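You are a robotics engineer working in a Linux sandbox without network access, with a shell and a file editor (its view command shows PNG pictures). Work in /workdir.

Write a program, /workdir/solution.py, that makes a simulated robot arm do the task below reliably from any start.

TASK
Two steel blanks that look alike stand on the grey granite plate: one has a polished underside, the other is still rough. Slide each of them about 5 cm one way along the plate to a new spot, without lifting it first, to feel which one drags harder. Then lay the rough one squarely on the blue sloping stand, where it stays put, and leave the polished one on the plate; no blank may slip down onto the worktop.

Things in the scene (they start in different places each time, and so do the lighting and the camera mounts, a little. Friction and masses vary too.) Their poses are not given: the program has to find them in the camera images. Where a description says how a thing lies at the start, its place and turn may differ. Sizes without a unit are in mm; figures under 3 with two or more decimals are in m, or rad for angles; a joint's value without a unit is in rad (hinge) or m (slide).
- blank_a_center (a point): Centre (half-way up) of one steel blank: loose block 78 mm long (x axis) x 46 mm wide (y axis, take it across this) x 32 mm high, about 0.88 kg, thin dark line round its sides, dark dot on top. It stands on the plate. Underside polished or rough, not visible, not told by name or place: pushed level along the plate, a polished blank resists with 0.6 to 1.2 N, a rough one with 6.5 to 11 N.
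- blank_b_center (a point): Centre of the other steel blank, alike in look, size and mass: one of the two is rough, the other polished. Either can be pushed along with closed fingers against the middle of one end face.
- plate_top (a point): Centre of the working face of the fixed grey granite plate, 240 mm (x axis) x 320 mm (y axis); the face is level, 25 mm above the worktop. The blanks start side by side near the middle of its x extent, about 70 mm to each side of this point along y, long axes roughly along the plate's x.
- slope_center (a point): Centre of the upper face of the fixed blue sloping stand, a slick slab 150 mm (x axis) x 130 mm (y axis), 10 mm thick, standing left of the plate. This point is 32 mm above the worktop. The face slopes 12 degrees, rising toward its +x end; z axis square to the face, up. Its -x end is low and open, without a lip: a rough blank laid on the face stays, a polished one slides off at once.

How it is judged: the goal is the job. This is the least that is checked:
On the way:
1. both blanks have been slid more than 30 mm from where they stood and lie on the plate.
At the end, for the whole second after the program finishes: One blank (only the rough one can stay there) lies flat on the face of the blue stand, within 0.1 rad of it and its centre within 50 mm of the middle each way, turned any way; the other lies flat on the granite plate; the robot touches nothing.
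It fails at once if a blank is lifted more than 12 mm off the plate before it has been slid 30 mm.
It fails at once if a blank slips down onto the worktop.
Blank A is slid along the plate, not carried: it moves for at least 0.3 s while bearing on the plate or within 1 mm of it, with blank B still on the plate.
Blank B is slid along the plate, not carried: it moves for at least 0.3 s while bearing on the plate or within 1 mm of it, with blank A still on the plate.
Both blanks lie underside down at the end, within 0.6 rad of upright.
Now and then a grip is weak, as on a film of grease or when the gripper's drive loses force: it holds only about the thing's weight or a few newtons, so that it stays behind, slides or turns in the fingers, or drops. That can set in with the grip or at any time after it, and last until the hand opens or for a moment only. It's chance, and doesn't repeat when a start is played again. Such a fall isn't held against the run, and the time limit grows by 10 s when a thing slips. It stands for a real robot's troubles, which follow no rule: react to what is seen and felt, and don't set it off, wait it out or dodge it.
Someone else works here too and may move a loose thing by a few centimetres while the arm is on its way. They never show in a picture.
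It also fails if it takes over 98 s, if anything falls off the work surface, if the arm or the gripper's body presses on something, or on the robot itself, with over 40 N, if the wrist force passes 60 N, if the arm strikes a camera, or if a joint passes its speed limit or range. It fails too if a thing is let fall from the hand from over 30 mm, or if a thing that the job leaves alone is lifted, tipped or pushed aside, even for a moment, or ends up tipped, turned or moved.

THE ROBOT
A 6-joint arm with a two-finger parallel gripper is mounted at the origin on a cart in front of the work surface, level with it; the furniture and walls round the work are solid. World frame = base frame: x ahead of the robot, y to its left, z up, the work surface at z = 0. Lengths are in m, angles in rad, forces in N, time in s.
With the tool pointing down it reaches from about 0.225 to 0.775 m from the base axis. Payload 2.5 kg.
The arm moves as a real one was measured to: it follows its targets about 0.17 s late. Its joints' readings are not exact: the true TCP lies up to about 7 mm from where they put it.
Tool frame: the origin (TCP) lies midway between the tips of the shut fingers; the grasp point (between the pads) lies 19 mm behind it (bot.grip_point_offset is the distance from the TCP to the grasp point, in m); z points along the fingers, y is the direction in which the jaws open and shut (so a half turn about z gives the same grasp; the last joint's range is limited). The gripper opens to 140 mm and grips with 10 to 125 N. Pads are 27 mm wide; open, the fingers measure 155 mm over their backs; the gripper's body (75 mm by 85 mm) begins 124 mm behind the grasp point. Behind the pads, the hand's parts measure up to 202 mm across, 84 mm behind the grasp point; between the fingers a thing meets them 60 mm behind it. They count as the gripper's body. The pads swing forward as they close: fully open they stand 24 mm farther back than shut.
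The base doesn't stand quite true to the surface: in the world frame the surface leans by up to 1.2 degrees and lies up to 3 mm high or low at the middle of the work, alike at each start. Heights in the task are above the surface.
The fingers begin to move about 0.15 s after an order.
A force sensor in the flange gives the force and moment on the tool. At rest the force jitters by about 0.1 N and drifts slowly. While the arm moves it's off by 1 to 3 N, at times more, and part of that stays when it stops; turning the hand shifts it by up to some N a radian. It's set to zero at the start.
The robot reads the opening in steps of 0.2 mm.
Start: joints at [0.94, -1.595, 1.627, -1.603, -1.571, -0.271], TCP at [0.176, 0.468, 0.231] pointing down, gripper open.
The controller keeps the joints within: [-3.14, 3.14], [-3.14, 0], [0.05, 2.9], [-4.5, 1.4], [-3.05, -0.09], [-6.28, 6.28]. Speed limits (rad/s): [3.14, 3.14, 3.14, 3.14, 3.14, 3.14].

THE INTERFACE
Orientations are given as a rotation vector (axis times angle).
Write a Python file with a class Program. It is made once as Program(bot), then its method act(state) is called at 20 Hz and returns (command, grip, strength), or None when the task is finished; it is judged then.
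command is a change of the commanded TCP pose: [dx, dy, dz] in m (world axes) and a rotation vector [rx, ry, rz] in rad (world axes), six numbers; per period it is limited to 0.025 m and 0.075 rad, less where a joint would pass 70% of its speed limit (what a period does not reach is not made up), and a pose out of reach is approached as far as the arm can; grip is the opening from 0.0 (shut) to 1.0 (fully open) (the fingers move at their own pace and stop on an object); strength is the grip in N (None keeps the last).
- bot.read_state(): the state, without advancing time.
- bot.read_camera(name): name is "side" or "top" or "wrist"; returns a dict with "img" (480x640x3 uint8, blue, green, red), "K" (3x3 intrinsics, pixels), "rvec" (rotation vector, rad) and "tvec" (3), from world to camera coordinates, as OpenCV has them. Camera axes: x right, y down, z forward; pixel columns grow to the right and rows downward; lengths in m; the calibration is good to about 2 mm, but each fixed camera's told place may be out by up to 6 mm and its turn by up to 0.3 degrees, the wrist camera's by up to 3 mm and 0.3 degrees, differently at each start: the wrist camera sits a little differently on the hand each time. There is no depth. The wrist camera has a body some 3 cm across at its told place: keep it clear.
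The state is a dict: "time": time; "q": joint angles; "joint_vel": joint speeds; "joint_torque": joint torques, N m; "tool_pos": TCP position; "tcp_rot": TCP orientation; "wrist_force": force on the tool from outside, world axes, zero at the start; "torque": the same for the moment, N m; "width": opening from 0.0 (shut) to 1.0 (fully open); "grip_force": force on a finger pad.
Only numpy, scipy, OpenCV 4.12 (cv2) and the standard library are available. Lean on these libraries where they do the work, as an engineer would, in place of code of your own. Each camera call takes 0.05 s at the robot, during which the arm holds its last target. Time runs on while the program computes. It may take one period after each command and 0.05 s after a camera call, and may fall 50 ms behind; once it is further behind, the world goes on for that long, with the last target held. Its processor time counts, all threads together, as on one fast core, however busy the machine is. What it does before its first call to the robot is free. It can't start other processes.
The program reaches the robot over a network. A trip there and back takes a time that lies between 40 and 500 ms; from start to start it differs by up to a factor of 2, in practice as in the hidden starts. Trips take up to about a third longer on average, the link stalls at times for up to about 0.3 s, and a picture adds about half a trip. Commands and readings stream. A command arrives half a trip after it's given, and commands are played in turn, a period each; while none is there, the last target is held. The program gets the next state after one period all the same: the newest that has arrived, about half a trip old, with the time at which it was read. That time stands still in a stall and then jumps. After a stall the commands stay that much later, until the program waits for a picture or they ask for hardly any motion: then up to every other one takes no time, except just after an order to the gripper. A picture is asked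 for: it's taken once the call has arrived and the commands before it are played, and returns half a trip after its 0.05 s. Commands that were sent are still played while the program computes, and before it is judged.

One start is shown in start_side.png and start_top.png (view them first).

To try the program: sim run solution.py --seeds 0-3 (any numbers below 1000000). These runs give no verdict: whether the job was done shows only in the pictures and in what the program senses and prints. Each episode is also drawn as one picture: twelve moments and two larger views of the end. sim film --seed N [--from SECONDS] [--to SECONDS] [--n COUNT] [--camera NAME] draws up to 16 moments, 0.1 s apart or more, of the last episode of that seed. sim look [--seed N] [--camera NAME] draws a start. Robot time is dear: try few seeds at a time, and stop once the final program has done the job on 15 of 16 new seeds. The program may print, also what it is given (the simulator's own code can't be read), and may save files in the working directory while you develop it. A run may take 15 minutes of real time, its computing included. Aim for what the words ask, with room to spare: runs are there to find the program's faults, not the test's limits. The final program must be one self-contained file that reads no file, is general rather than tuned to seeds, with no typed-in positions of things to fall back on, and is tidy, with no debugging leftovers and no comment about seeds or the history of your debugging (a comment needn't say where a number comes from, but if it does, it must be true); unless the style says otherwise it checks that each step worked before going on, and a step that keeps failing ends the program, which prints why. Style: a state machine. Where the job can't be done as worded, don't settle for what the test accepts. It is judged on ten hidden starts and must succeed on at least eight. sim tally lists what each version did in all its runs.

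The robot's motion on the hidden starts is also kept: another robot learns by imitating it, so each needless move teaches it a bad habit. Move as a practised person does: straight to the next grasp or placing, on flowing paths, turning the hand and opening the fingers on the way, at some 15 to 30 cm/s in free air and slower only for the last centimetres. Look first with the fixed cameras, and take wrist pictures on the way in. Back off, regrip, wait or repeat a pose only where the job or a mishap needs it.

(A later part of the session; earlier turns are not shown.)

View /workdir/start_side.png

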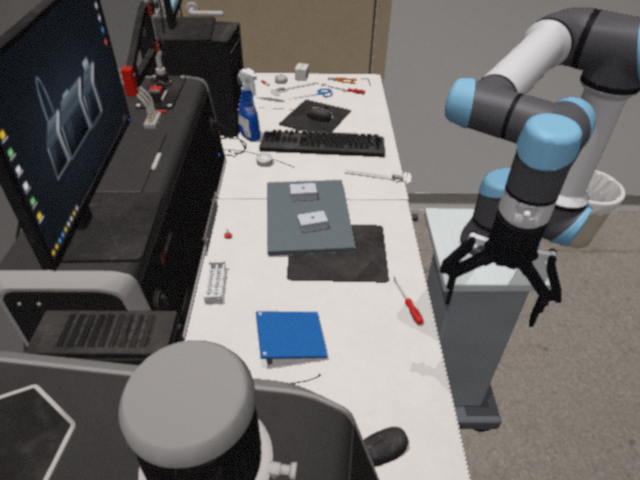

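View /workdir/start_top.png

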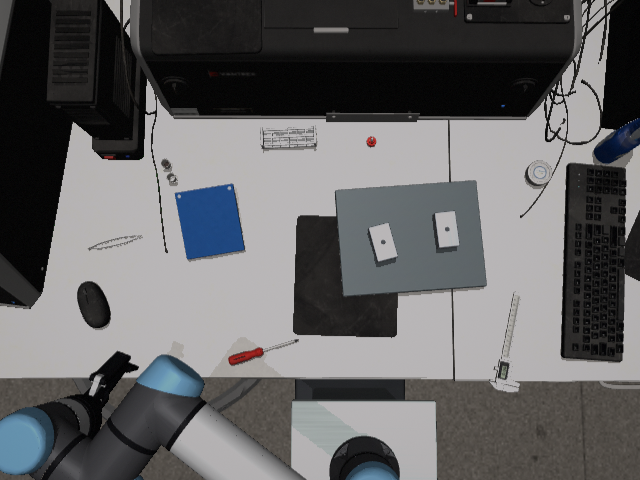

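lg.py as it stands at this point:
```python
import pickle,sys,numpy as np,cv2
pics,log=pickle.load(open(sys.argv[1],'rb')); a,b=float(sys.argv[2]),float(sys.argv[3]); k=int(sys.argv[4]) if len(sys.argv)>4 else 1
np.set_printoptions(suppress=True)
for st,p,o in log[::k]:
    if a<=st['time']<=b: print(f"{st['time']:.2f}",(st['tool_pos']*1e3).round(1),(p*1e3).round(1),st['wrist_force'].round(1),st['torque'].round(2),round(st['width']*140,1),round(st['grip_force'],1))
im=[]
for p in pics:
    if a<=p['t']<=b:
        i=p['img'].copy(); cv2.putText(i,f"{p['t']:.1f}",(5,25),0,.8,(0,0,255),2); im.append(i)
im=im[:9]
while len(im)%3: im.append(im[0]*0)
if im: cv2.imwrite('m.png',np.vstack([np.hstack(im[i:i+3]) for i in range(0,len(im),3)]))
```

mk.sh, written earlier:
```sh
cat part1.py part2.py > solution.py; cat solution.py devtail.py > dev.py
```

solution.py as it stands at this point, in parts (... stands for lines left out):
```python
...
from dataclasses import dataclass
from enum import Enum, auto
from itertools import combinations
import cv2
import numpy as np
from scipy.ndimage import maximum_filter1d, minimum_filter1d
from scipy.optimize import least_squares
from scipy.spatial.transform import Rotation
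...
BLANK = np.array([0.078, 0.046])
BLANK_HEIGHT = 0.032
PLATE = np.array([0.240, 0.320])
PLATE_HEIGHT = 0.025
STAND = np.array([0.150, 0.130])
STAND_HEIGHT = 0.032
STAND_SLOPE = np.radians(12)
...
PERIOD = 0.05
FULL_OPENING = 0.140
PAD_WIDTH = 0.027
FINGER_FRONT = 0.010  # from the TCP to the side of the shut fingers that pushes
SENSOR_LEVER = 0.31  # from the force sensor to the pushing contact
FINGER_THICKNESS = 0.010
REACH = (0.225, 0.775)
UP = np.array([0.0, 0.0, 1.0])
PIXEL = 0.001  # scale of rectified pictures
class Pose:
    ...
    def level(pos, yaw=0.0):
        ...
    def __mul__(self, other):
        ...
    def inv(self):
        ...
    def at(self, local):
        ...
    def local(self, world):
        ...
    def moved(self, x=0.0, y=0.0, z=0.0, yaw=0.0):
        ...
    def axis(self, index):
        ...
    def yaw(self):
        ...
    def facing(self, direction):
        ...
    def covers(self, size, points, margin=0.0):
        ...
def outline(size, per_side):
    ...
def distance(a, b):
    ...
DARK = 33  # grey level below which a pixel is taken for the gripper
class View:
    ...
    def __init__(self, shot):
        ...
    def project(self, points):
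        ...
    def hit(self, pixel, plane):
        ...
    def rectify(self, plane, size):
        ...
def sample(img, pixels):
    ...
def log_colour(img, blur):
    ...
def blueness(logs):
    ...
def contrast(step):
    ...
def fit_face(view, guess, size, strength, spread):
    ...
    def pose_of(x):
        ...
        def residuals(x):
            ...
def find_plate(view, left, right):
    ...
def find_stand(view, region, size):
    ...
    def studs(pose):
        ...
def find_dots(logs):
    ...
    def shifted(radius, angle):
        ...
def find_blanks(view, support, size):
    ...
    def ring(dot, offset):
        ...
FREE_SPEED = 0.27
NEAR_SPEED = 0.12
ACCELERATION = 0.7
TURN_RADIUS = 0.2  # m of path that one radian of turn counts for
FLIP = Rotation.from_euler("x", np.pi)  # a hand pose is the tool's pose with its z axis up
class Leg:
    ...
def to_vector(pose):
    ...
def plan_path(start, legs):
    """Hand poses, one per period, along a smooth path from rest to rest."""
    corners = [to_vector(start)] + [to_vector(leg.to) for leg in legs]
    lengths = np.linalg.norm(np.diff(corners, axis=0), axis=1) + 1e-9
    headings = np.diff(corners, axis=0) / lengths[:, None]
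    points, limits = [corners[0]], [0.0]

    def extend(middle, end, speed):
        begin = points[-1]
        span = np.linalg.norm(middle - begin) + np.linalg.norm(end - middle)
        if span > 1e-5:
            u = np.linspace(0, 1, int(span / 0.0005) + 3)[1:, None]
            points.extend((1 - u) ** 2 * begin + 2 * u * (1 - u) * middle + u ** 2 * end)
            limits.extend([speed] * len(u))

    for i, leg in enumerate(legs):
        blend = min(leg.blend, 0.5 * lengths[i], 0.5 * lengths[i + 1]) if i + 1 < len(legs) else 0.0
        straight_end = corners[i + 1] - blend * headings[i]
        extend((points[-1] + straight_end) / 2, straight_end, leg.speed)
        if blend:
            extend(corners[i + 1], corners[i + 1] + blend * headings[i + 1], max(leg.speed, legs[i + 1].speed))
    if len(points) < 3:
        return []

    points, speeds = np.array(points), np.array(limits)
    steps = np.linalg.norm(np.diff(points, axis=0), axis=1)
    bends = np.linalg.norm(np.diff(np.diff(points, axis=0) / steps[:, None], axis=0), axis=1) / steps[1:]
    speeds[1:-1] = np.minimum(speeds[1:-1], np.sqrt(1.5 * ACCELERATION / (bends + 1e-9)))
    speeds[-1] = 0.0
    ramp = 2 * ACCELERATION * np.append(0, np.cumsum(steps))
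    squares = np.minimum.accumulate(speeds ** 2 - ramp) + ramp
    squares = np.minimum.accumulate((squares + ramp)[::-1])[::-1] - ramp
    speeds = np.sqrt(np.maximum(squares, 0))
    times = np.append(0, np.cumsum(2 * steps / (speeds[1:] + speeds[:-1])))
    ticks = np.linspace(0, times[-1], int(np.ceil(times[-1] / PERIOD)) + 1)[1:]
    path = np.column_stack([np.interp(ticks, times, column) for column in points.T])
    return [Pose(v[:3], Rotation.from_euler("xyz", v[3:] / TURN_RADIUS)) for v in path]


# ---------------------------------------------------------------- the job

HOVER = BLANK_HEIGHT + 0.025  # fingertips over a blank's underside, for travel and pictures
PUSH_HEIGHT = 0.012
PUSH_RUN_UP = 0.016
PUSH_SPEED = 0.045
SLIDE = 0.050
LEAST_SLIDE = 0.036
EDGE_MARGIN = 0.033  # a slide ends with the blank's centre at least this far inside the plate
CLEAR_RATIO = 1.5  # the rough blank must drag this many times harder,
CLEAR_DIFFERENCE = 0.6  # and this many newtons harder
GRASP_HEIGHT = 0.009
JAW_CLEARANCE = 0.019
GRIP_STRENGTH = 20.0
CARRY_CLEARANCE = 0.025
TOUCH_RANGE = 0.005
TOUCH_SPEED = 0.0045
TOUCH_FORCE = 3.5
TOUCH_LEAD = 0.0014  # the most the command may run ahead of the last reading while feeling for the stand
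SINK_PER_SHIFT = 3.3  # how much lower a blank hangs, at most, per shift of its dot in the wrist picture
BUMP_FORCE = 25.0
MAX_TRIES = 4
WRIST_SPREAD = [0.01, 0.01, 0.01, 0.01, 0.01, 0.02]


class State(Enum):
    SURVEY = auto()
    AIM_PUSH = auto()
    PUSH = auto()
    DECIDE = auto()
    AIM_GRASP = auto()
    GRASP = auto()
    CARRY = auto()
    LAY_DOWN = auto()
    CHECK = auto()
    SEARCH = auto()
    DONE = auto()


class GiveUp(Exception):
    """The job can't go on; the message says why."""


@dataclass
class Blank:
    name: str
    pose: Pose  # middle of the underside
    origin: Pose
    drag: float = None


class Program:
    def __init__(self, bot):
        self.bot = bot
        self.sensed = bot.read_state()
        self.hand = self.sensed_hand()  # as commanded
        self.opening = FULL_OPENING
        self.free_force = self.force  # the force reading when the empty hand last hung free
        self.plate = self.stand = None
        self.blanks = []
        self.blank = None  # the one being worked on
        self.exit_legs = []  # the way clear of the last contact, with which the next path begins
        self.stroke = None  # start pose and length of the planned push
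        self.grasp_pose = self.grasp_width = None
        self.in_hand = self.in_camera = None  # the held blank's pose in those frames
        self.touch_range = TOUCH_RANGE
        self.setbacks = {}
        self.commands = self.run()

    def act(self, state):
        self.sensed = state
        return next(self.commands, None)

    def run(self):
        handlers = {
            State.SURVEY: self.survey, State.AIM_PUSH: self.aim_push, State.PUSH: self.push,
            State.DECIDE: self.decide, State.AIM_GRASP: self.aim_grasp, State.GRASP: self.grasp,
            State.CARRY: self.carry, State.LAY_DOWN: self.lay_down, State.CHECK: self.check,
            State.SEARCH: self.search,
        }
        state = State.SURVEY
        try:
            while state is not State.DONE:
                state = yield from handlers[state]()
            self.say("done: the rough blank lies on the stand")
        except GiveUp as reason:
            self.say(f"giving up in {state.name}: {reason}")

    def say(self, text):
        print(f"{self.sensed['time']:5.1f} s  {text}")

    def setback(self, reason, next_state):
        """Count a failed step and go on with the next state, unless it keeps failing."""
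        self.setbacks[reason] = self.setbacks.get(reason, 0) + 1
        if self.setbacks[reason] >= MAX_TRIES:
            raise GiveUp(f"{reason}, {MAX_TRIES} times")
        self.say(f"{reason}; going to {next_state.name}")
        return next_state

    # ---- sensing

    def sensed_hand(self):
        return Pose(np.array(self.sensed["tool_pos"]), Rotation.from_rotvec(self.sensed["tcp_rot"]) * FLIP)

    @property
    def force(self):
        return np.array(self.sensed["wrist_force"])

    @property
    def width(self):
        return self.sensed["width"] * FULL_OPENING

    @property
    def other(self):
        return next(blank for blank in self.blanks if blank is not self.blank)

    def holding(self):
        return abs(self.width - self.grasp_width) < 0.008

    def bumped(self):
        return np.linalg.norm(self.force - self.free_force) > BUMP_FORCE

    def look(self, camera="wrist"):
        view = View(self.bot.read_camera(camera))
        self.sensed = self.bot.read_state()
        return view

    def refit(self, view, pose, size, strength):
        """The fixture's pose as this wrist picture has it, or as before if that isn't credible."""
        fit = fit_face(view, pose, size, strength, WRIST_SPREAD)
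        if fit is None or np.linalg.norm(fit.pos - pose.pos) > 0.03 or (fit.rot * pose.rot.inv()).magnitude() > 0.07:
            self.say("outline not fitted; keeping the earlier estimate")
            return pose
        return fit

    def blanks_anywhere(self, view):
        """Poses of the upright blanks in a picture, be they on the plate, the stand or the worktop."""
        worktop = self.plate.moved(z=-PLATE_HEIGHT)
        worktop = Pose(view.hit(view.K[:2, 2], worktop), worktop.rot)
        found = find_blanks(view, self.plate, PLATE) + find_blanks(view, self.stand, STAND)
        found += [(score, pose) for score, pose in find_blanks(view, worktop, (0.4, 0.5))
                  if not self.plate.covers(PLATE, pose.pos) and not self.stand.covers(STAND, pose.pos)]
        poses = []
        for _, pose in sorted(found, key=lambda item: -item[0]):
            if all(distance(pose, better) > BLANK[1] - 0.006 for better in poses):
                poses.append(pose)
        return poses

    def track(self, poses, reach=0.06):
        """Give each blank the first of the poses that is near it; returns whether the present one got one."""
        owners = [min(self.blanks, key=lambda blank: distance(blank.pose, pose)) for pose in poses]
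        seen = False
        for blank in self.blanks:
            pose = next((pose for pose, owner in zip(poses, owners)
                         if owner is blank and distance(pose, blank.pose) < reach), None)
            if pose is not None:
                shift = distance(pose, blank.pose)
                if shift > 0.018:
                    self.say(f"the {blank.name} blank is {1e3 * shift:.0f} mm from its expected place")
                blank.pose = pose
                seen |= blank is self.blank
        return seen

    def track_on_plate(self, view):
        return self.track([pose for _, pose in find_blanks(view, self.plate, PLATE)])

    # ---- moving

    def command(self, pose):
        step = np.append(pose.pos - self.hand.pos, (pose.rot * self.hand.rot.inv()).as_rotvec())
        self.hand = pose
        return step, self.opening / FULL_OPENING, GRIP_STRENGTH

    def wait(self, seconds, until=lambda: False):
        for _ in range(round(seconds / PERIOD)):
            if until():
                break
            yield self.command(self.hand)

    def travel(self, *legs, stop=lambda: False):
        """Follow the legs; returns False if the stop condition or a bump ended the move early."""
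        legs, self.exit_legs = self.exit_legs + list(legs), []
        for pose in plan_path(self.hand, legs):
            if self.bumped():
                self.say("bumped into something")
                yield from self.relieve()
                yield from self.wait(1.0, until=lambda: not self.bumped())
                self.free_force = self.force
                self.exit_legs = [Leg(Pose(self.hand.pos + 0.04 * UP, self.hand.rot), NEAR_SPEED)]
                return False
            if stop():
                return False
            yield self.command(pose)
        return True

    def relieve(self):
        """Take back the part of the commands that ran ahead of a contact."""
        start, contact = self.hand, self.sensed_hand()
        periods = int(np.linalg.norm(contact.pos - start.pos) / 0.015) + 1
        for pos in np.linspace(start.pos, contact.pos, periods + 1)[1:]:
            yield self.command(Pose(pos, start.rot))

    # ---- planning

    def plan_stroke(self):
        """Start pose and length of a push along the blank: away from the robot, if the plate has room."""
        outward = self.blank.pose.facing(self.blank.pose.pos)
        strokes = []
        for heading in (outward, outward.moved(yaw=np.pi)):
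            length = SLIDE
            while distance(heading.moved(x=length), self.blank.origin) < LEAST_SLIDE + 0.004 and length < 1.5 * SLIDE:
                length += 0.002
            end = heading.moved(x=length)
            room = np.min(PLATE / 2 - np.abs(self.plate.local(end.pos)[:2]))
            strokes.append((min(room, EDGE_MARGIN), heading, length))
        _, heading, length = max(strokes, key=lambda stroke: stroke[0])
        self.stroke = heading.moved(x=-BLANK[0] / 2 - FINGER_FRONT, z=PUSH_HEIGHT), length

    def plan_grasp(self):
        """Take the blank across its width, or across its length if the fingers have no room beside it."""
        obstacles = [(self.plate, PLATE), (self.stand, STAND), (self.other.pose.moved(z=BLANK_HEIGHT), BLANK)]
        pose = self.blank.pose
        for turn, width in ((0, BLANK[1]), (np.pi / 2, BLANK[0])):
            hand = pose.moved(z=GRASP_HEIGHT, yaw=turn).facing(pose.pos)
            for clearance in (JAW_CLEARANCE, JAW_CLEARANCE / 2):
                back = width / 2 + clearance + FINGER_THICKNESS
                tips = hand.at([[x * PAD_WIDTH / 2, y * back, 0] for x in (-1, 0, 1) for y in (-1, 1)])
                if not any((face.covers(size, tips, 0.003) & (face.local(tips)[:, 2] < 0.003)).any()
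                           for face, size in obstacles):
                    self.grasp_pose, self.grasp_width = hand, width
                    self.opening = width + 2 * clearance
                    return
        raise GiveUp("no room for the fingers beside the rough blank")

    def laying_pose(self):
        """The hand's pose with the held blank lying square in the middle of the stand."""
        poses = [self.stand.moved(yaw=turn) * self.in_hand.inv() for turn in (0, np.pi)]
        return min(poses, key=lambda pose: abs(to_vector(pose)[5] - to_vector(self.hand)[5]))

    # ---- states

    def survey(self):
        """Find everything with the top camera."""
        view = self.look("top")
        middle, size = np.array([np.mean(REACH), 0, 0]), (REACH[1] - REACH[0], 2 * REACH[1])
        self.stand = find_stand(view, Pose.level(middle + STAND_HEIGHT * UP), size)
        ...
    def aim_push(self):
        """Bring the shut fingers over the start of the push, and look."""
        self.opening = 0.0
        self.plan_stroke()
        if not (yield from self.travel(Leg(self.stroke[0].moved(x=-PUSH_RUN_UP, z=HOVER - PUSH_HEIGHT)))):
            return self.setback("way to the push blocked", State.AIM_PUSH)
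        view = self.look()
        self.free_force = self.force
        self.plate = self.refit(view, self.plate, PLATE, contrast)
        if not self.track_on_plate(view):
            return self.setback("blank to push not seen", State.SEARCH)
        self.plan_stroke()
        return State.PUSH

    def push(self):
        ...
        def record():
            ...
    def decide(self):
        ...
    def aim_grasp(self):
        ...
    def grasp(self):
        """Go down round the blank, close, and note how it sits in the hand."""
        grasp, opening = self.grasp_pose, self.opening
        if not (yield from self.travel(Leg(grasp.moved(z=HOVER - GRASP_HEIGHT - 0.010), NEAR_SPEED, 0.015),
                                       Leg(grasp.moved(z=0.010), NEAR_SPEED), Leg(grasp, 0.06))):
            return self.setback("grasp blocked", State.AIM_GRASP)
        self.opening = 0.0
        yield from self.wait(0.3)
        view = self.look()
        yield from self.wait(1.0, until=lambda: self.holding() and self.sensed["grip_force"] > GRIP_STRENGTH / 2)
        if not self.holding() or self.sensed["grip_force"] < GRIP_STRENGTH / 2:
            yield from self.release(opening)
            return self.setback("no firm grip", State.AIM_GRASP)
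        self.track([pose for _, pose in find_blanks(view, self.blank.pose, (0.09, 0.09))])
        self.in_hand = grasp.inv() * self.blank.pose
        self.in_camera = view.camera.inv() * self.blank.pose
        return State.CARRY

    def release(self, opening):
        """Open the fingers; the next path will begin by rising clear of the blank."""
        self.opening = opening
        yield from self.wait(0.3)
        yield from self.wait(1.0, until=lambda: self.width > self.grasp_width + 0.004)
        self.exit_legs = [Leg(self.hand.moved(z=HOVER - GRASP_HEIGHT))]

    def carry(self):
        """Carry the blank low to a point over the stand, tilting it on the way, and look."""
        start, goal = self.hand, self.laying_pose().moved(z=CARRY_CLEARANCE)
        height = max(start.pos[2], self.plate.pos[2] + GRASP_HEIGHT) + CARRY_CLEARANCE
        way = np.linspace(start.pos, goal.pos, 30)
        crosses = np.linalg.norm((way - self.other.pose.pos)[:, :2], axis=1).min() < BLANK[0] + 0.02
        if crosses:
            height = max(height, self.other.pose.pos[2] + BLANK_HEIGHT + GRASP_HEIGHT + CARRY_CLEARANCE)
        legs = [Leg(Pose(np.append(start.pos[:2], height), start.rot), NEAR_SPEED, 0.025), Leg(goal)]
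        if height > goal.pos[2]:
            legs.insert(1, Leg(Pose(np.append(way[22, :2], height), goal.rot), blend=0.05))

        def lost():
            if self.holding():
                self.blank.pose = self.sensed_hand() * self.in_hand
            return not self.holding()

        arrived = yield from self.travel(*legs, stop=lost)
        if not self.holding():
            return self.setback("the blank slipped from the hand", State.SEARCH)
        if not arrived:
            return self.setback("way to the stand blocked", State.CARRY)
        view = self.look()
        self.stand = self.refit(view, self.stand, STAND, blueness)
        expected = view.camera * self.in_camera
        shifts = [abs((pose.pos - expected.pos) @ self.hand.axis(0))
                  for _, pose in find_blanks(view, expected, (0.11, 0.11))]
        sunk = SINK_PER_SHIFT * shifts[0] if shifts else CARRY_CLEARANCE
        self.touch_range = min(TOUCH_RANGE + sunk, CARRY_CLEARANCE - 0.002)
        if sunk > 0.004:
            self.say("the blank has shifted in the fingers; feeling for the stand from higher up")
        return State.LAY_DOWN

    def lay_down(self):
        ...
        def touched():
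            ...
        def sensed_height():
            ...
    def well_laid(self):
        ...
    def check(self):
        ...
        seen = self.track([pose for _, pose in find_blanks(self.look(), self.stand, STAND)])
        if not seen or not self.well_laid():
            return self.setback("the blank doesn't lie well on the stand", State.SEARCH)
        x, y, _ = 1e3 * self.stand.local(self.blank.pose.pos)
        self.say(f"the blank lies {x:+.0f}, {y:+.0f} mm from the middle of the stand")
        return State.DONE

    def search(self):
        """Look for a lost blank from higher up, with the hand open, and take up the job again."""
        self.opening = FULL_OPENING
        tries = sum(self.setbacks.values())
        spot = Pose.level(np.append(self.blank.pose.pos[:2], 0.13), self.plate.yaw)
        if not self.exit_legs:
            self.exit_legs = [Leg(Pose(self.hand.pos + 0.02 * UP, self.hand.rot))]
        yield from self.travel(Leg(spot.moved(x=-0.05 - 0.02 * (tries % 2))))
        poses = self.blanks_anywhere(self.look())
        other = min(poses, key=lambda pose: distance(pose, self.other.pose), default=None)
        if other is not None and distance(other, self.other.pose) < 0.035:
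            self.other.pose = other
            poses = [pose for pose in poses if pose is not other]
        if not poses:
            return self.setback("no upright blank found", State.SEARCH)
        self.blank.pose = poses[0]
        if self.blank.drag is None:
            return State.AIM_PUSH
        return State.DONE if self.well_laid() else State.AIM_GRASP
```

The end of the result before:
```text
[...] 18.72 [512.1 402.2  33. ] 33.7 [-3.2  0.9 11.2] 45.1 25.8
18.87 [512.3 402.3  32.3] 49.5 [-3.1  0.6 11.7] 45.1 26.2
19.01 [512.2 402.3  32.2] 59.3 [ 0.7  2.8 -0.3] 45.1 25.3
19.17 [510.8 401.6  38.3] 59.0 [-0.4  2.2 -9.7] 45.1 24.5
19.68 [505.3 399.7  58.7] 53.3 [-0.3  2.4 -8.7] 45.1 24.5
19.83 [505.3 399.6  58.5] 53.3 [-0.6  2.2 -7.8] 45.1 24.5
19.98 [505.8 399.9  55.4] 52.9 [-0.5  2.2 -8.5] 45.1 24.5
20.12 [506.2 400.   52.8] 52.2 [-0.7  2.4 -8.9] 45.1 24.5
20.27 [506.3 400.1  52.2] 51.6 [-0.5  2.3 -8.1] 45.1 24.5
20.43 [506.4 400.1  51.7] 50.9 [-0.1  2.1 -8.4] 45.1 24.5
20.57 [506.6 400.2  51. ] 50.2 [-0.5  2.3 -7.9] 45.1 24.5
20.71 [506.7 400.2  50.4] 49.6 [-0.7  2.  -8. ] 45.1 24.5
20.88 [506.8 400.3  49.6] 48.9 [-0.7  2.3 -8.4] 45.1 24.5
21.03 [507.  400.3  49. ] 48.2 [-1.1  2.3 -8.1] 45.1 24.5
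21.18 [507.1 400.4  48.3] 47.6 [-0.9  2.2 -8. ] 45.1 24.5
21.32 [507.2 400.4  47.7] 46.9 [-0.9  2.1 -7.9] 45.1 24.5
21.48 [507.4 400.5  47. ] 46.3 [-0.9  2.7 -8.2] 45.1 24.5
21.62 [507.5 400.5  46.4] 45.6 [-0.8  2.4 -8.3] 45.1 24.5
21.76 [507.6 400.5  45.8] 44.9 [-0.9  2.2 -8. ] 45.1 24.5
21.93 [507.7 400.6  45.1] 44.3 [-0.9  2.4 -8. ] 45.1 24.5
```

```bash
cd /workdir; python3 lg.py data/run_18791105525.pkl 22.5 25.4 3; python3 lg.py data/run_18791105525.pkl 18 22 100
```

View /workdir/m.png

```text
22.55 [356.8 318.7  49.8] [358.2 319.6  49. ] [ 2.1 -1.2 -8.6] [-0.11  0.91  0.03] 45.0 24.1
22.73 [357.2 319.2  48.9] [358.3 319.6  48.3] [ 1.7 -1.2 -7.9] [-0.15  0.92  0.03] 45.0 24.1
22.88 [357.3 319.2  48.7] [358.5 319.6  47.6] [ 1.8 -1.2 -7.7] [-0.14  0.93  0.02] 45.0 24.1
23.02 [357.5 319.2  48.2] [358.6 319.6  47. ] [ 1.9 -1.4 -7.8] [-0.15  0.93  0.03] 45.0 24.1
23.18 [357.6 319.3  47.6] [358.7 319.6  46.3] [ 1.9 -1.3 -8. ] [-0.16  0.93  0.02] 45.0 24.1
23.32 [357.7 319.3  46.9] [358.9 319.7  45.7] [ 1.7 -1.4 -8. ] [-0.14  0.92  0.03] 45.0 24.1
23.48 [357.8 319.3  46.3] [359.  319.7  45. ] [ 1.9 -1.2 -7.8] [-0.15  0.93  0.04] 45.0 24.1
23.62 [358.  319.3  45.6] [359.2 319.7  44.3] [ 1.9 -1.3 -7.9] [-0.14  0.93  0.04] 45.0 24.1
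23.77 [358.1 319.3  45. ] [359.3 319.7  43.7] [ 2.2 -1.8 -7.7] [-0.16  0.93  0.03] 45.0 24.1
23.91 [358.2 319.3  44.4] [359.4 319.7  43. ] [ 2.3 -1.4 -8. ] [-0.16  0.93  0.03] 45.0 24.1
24.07 [358.4 319.3  43.6] [359.6 319.7  42.4] [ 1.9 -1.2 -7.8] [-0.15  0.93  0.03] 45.0 24.1
24.23 [358.6 319.4  43.2] [359.7 319.7  41.7] [-1.7 -3.1 -1.3] [-0.42  1.47 -0.  ] 45.0 24.8
24.38 [358.9 319.6  43. ] [359.8 319.7  41. ] [-6.2 -4.9  7.7] [-0.84  2.25 -0.03] 45.0 25.7
24.52 [359.2 319.8  42.8] [360.  319.8  40.4] [-10.8  -7.7  17.8] [-1.48  3.13 -0.11] 45.0 26.6
24.68 [359.6 319.8  42.5] [360.1 319.8  39.7] [-13.4 -10.6  24.5] [-2.22  3.68 -0.28] 45.0 27.3
24.82 [359.9 319.8  42.3] [359.9 319.8  42.3] [-22.  -13.2  39.9] [-3.42  5.48 -0.54] 45.0 28.8
24.95 [360.1 319.9  42.2] [359.9 319.8  42.3] [-25.  -13.8  46. ] [-3.93  6.1  -0.6 ] 45.0 29.4
25.12 [360.5 320.   41.8] [359.9 319.8  42.3] [-26.4 -14.3  51.1] [-4.34  6.19 -0.6 ] 45.0 30.2
25.28 [360.1 320.   41.8] [359.9 319.8  42.3] [ 2.  -1.3  0.4] [-0.07  0.45  0.04] 48.9 0.0
20.21 [451.4 -32.1  93.7] [407.1 120.5  94.2] [ 2.4 -1.4 -8.9] [-0.08  0.44  0.05] 45.0 24.1
```

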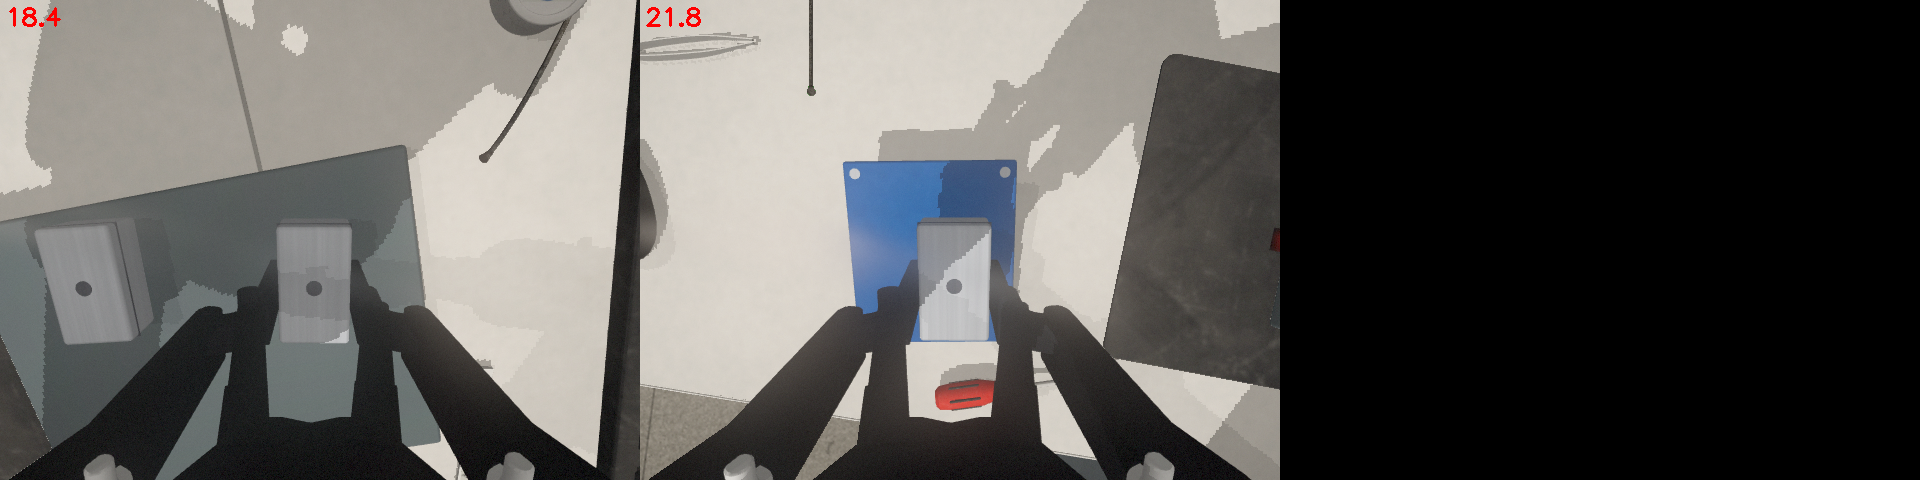

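```bash
cd /workdir; sed -i 's/^GRIP_STRENGTH = 20.0/GRIP_STRENGTH = 50.0/' part2.py; sh mk.sh
cat > drop.sh <<'E'
# usage: drop.sh name seed condition
cp dev.py exp_$1.py; cat >> exp_$1.py <<EE
_P=Program
class Program(_P):
    n=None
    def command(s,pose):
        c,g,f=super().command(pose)
        if s.n is None and s.in_hand is not None:
            py=s.plate.local(pose.pos)[1]; sy=s.stand.local(pose.pos)[1]; oy=pose.pos[1]-s.other.pose.pos[1]
            if $3: s.n=5; print('DROP',py,sy,oy)
        if s.n: s.n-=1; g=(s.grasp_width+.004)/.14
        return c,g,f
EE
sim run exp_$1.py --seeds $2 | grep -v 'slid the\|rough one\|printed'
E
sh drop.sh a 1 "py>.150"; sh drop.sh b 3 "py>.185"; sh drop.sh c 2 "sy>-.09"; sh drop.sh d 9 "oy>-.04"
```

```text
seed 1: ran (22.02 s, 0.87 s of it while the program computed)
  peaks (forces smoothed over 0.04 s; joint_speed as a share of its limit): {'wrist_N': 13.42, 'joint_speed': 0.36}
    data/run_18852373880.pkl
    DROP 0.16184827169604304 -0.15359937950494693 0.23867696794157342
     15.4 s  the blank slipped from the hand; going to SEARCH
     17.1 s  no upright blank found; going to SEARCH
     18.2 s  no upright blank found; going to SEARCH
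     19.4 s  no upright blank found; going to SEARCH
     20.5 s  giving up in SEARCH: no upright blank found, 4 times
seed 1 drawn, picture: /workdir/pics/film_27_1.png
1 run
seed 3: ran (26.25 s, 0.76 s of it while the program computed)
  peaks (forces smoothed over 0.04 s; joint_speed as a share of its limit): {'wrist_N': 14.98, 'joint_speed': 0.24}
    data/run_18869170907.pkl
    DROP 0.19530366206653094 -0.25526172295185495 0.2810420888037522
     15.0 s  the blank slipped from the hand; going to SEARCH
     23.5 s  touched the stand -0.8 mm from the expected height
     24.9 s  the blank lies -0, +0 mm from the middle of the stand
     24.9 s  done: the rough blank lies on the stand
seed 3 drawn, picture: /workdir/pics/film_28_3.png
1 run
seed 2: ran (23.94 s, 1.04 s of it while the program computed)
  peaks (forces smoothed over 0.04 s; joint_speed as a share of its limit): {'wrist_N': 9.61, 'joint_speed': 0.33}
    data/run_18888222654.pkl
    DROP 0.34185639122452954 -0.08512745461670938 0.42735390761283076
     17.3 s  the blank has shifted in the fingers; feeling for the stand from higher up
     17.3 s  the blank slipped from the hand; going to SEARCH
     18.8 s  no upright blank found; going to SEARCH
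     20.1 s  no upright blank found; going to SEARCH
     21.2 s  no upright blank found; going to SEARCH
     22.4 s  giving up in SEARCH: no upright blank found, 4 times
seed 2 drawn, picture: /workdir/pics/film_29_2.png
1 run
seed 9: ran (22.74 s, 0.91 s of it while the program computed)
  peaks (forces smoothed over 0.04 s; joint_speed as a share of its limit): {'wrist_N': 12.63, 'joint_speed': 0.31}
    data/run_18907999999.pkl
    DROP 0.05956532002558114 -0.40722011034761324 -0.031203768703030557
     15.8 s  the blank slipped from the hand; going to SEARCH
     17.6 s  no upright blank found; going to SEARCH
     18.8 s  no upright blank found; going to SEARCH
     20.0 s  no upright blank found; going to SEARCH
     21.2 s  giving up in SEARCH: no upright blank found, 4 times
seed 9 drawn, picture: /workdir/pics/film_30_9.png
1 run
```

```bash
cd /workdir; python3 - <<'E'
import pickle,cv2,numpy as np
rows=[]
for f in ['18852373880','18869170907','18888222654','18907999999']:
    pics,log=pickle.load(open(f'data/run_{f}.pkl','rb'))
    k=[i for i,p in enumerate(pics) if p['t']>15.2][:3]
    rows.append(np.hstack([pics[i]['img'] for i in k]))
cv2.imwrite('m.png',np.vstack(rows))
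E
```

View /workdir/m.png

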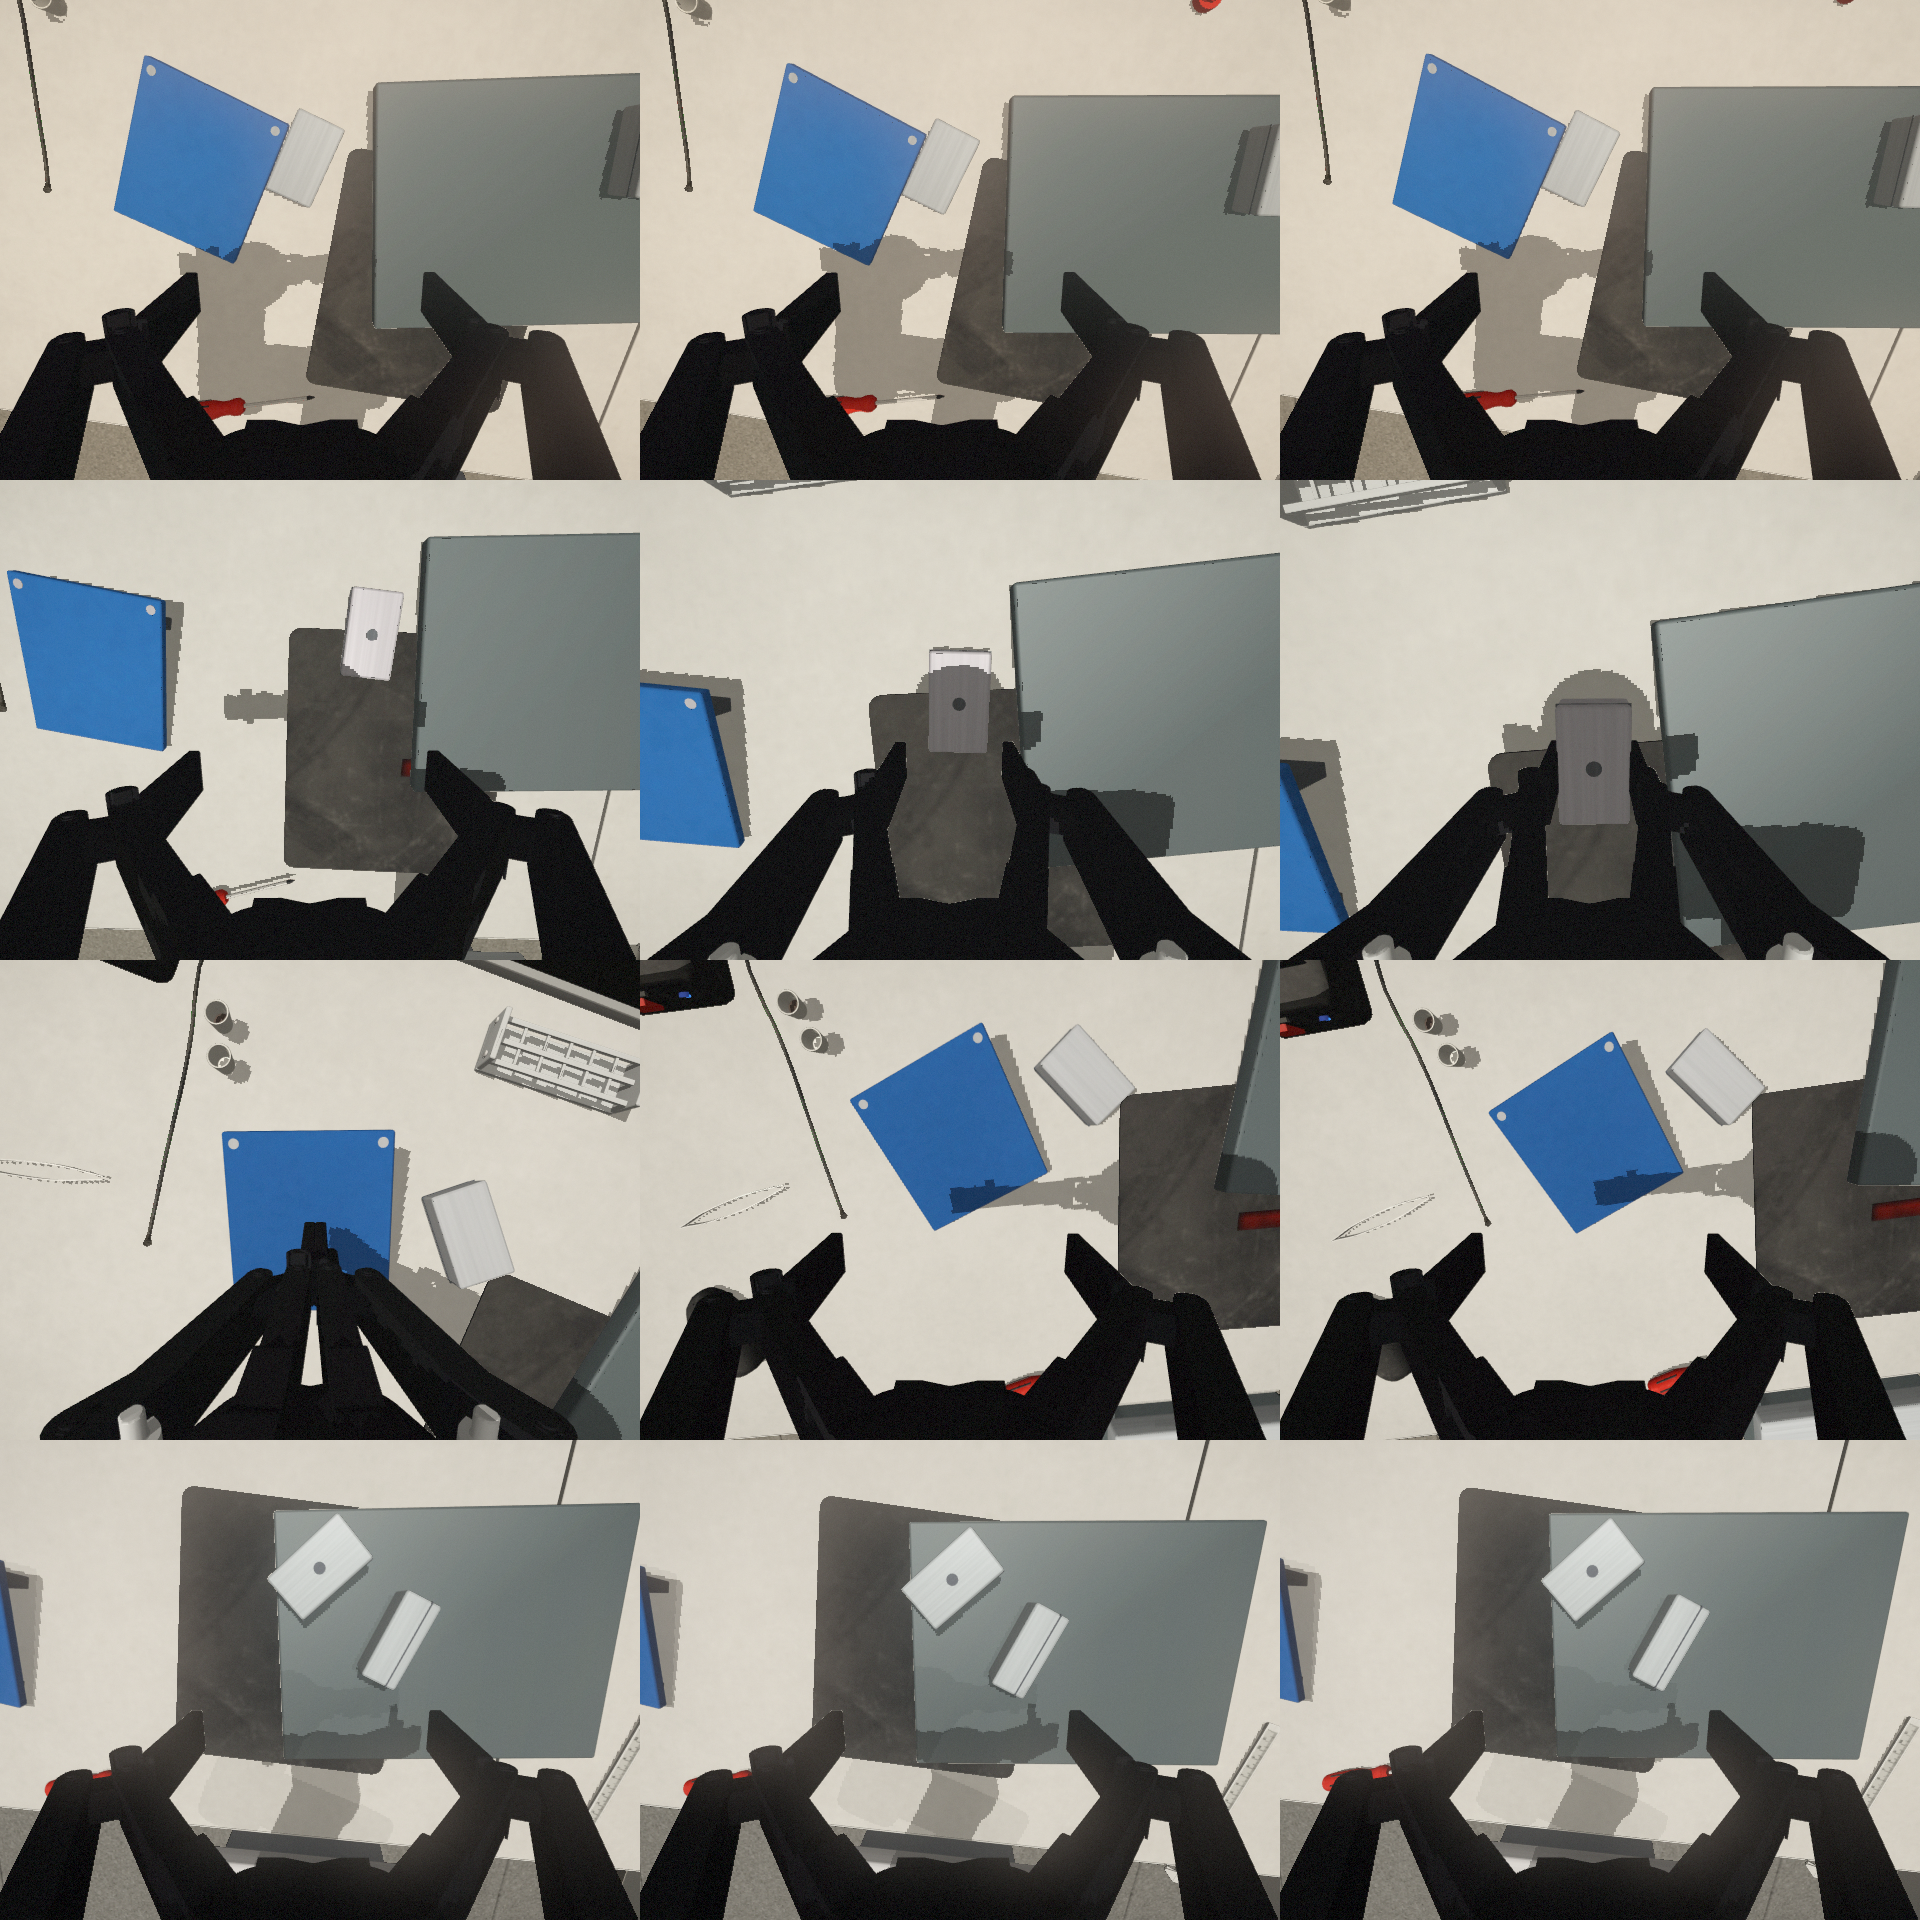

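```bash
cd /workdir; python3 - <<'E'
s=open('part2.py').read()
def rep(a,b):
    global s
    assert a in s,a
    s=s.replace(a,b)
rep("TOUCH_RANGE = 0.005","TOUCH_RANGE = 0.006")
rep("TOUCH_FORCE = 3.5","TOUCH_FORCE = 4.5")
rep("reach=0.06","reach=0.07")
rep('''        self.plan_stroke()
        return State.PUSH''','''        self.plan_stroke()
        return State.PUSH if self.stroke[0].axis(0) @ self.hand.axis(0) > 0 else State.AIM_PUSH''')
a=s.index("    def carry(self)"); b=s.index("        def lost():")
s=s[:a]+'''    def carry(self):
        """Carry the blank to a point over the stand, tilting it on the way, and look."""

'''+s[b:]
rep("self.travel(*legs, stop=lost)","self.travel(*self.plan_carry(), stop=lost)")
rep('''    # ---- states
''','''    def plan_carry(self):
        """A low path to a point over the stand that clears the plate, the other blank and the stand's high end."""
        start, goal = self.hand, self.laying_pose().moved(z=CARRY_CLEARANCE)
        length = distance(start, goal)
        floor = max(self.blank.pose.pos[2], self.plate.pos[2])
        way = np.linspace(start.pos, goal.pos, 30)
        if np.linalg.norm((way - self.other.pose.pos)[:, :2], axis=1).min() < BLANK[0] + 0.02:
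            floor = max(floor, self.other.pose.pos[2] + BLANK_HEIGHT)
        height = floor + GRASP_HEIGHT + CARRY_CLEARANCE

        def clear_of_stand(pos):
            uphill = np.clip(self.stand.local(pos)[0], 0, (STAND[0] + BLANK[0]) / 2)
            return np.append(pos[:2], max(height, goal.pos[2] + uphill * np.tan(STAND_SLOPE)))

        lift = np.append(start.pos[:2], height) if length > 0.25 else clear_of_stand(start.pos)
        entry = clear_of_stand(goal.pos + (start.pos - goal.pos) * 0.12 / max(length, 0.24))
        return [Leg(Pose(lift, start.rot), NEAR_SPEED, 0.025), Leg(Pose(entry, goal.rot), blend=0.06), Leg(goal)]

    # ---- states
''')
a=s.index("    def search(self)")
s=s[:a]+'''    def search(self):
        """Look for a lost blank from higher up, with the hand open, and take up the job again."""
        self.opening = FULL_OPENING
        lost_at, other_at = self.blank.pose, self.other.pose
        spot = Pose.level(np.append(lost_at.pos[:2], SEARCH_HEIGHT), self.plate.yaw)
        if not self.exit_legs:
            self.exit_legs = [Leg(Pose(np.append(self.hand.pos[:2], min(self.hand.pos[2] + 0.02, SEARCH_HEIGHT)),
                                       self.hand.rot))]
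        yield from self.travel(Leg(spot.moved(x=-0.05 - 0.03 * (self.setbacks.get(NOT_FOUND, 0) % 2))))
        poses = self.blanks_anywhere(self.look())
        if distance(lost_at, other_at) < 0.09 and not any(distance(pose, other_at) < 0.012 for pose in poses):
            poses = [pose for pose in poses if self.plate.covers(PLATE, pose.pos)]
            if len(poses) < 2:
                return self.setback(NOT_FOUND, State.SEARCH)
            for blank, pose in zip(self.blanks, poses):
                blank.pose, blank.drag = pose, None
            return self.setback("one blank knocked the other, so either may be the rough one", State.AIM_PUSH)
        if not self.track(poses, reach=0.2):
            return self.setback(NOT_FOUND, State.SEARCH)
        if self.blank.drag is None:
            return State.AIM_PUSH
        return State.DONE if self.well_laid() else State.AIM_GRASP
'''
rep("MAX_TRIES = 4\n","SEARCH_HEIGHT = 0.13\nMAX_TRIES = 4\nNOT_FOUND = \"the lost blank isn't to be seen upright\"\n")
rep('''        self.touch_range = min(TOUCH_RANGE + sunk, CARRY_CLEARANCE - 0.002)''','''        self.touch_range = min(self.touch_range + sunk, CARRY_CLEARANCE - 0.002)''')
rep('''        self.in_camera = view.camera.inv() * self.blank.pose
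''','''        self.in_camera = view.camera.inv() * self.blank.pose
        height_measured = self.plate.covers(PLATE, self.blank.pose.pos)
        self.touch_range = TOUCH_RANGE if height_measured else 1.5 * TOUCH_RANGE
''')
rep("self.touch_range = TOUCH_RANGE\n","self.touch_range = None  # how far above the stand the feeling for it begins\n")
open('part2.py','w').write(s)
E
sh mk.sh;  sh drop.sh a 2 "sy>-.16"; sh drop.sh b 7 "sy>-.045"; sh drop.sh c 8 "py>.172"
```

```text
seed 2: ran (22.91 s, 0.99 s of it while the program computed)
  peaks (forces smoothed over 0.04 s; joint_speed as a share of its limit): {'wrist_N': 9.46, 'joint_speed': 0.22}
    data/run_19039888814.pkl
    DROP 0.2745280975204594 -0.15580039754937453 0.35691523235481587
     16.6 s  the blank slipped from the hand; going to SEARCH
     18.3 s  the lost blank isn't to be seen upright; going to SEARCH
     19.3 s  the lost blank isn't to be seen upright; going to SEARCH
     20.4 s  the lost blank isn't to be seen upright; going to SEARCH
     21.4 s  giving up in SEARCH: the lost blank isn't to be seen upright, 4 times
seed 2 drawn, picture: /workdir/pics/film_31_2.png
1 run
seed 7: ran (29.49 s, 0.73 s of it while the program computed)
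  peaks (forces smoothed over 0.04 s; joint_speed as a share of its limit): {'wrist_N': 37.29, 'joint_speed': 0.38}
    data/run_19058715710.pkl
    DROP 0.30627772219633365 -0.041365674106309126 0.38458328806837316
     16.5 s  the blank has shifted in the fingers; feeling for the stand from higher up
     16.5 s  the blank slipped from the hand; going to SEARCH
     18.0 s  the left blank is 25 mm from its expected place
     21.1 s  bumped into something
     21.4 s  way to the stand blocked; going to CARRY
     21.9 s  bumped into something
     22.0 s  way to the stand blocked; going to CARRY
     26.5 s  touched the stand +2.2 mm from the expected height
     28.1 s  the blank lies -2, +1 mm from the middle of the stand
     28.1 s  done: the rough blank lies on the stand
seed 7 drawn, picture: /workdir/pics/film_32_7.png
1 run
seed 8: ran (19.27 s, 0.79 s of it while the program computed)
  peaks (forces smoothed over 0.04 s; joint_speed as a share of its limit): {'wrist_N': 10.1, 'joint_speed': 0.36}
    data/run_19082819776.pkl
    DROP 0.17588072030397112 -0.17779569992704156 0.10217142234263282
     16.1 s  the blank slipped from the hand; going to SEARCH
     17.6 s  the right blank is 43 mm from its expected place
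     17.6 s  giving up in AIM_GRASP: no room for the fingers beside the rough blank
seed 8 drawn, picture: /workdir/pics/film_33_8.png
1 run
```

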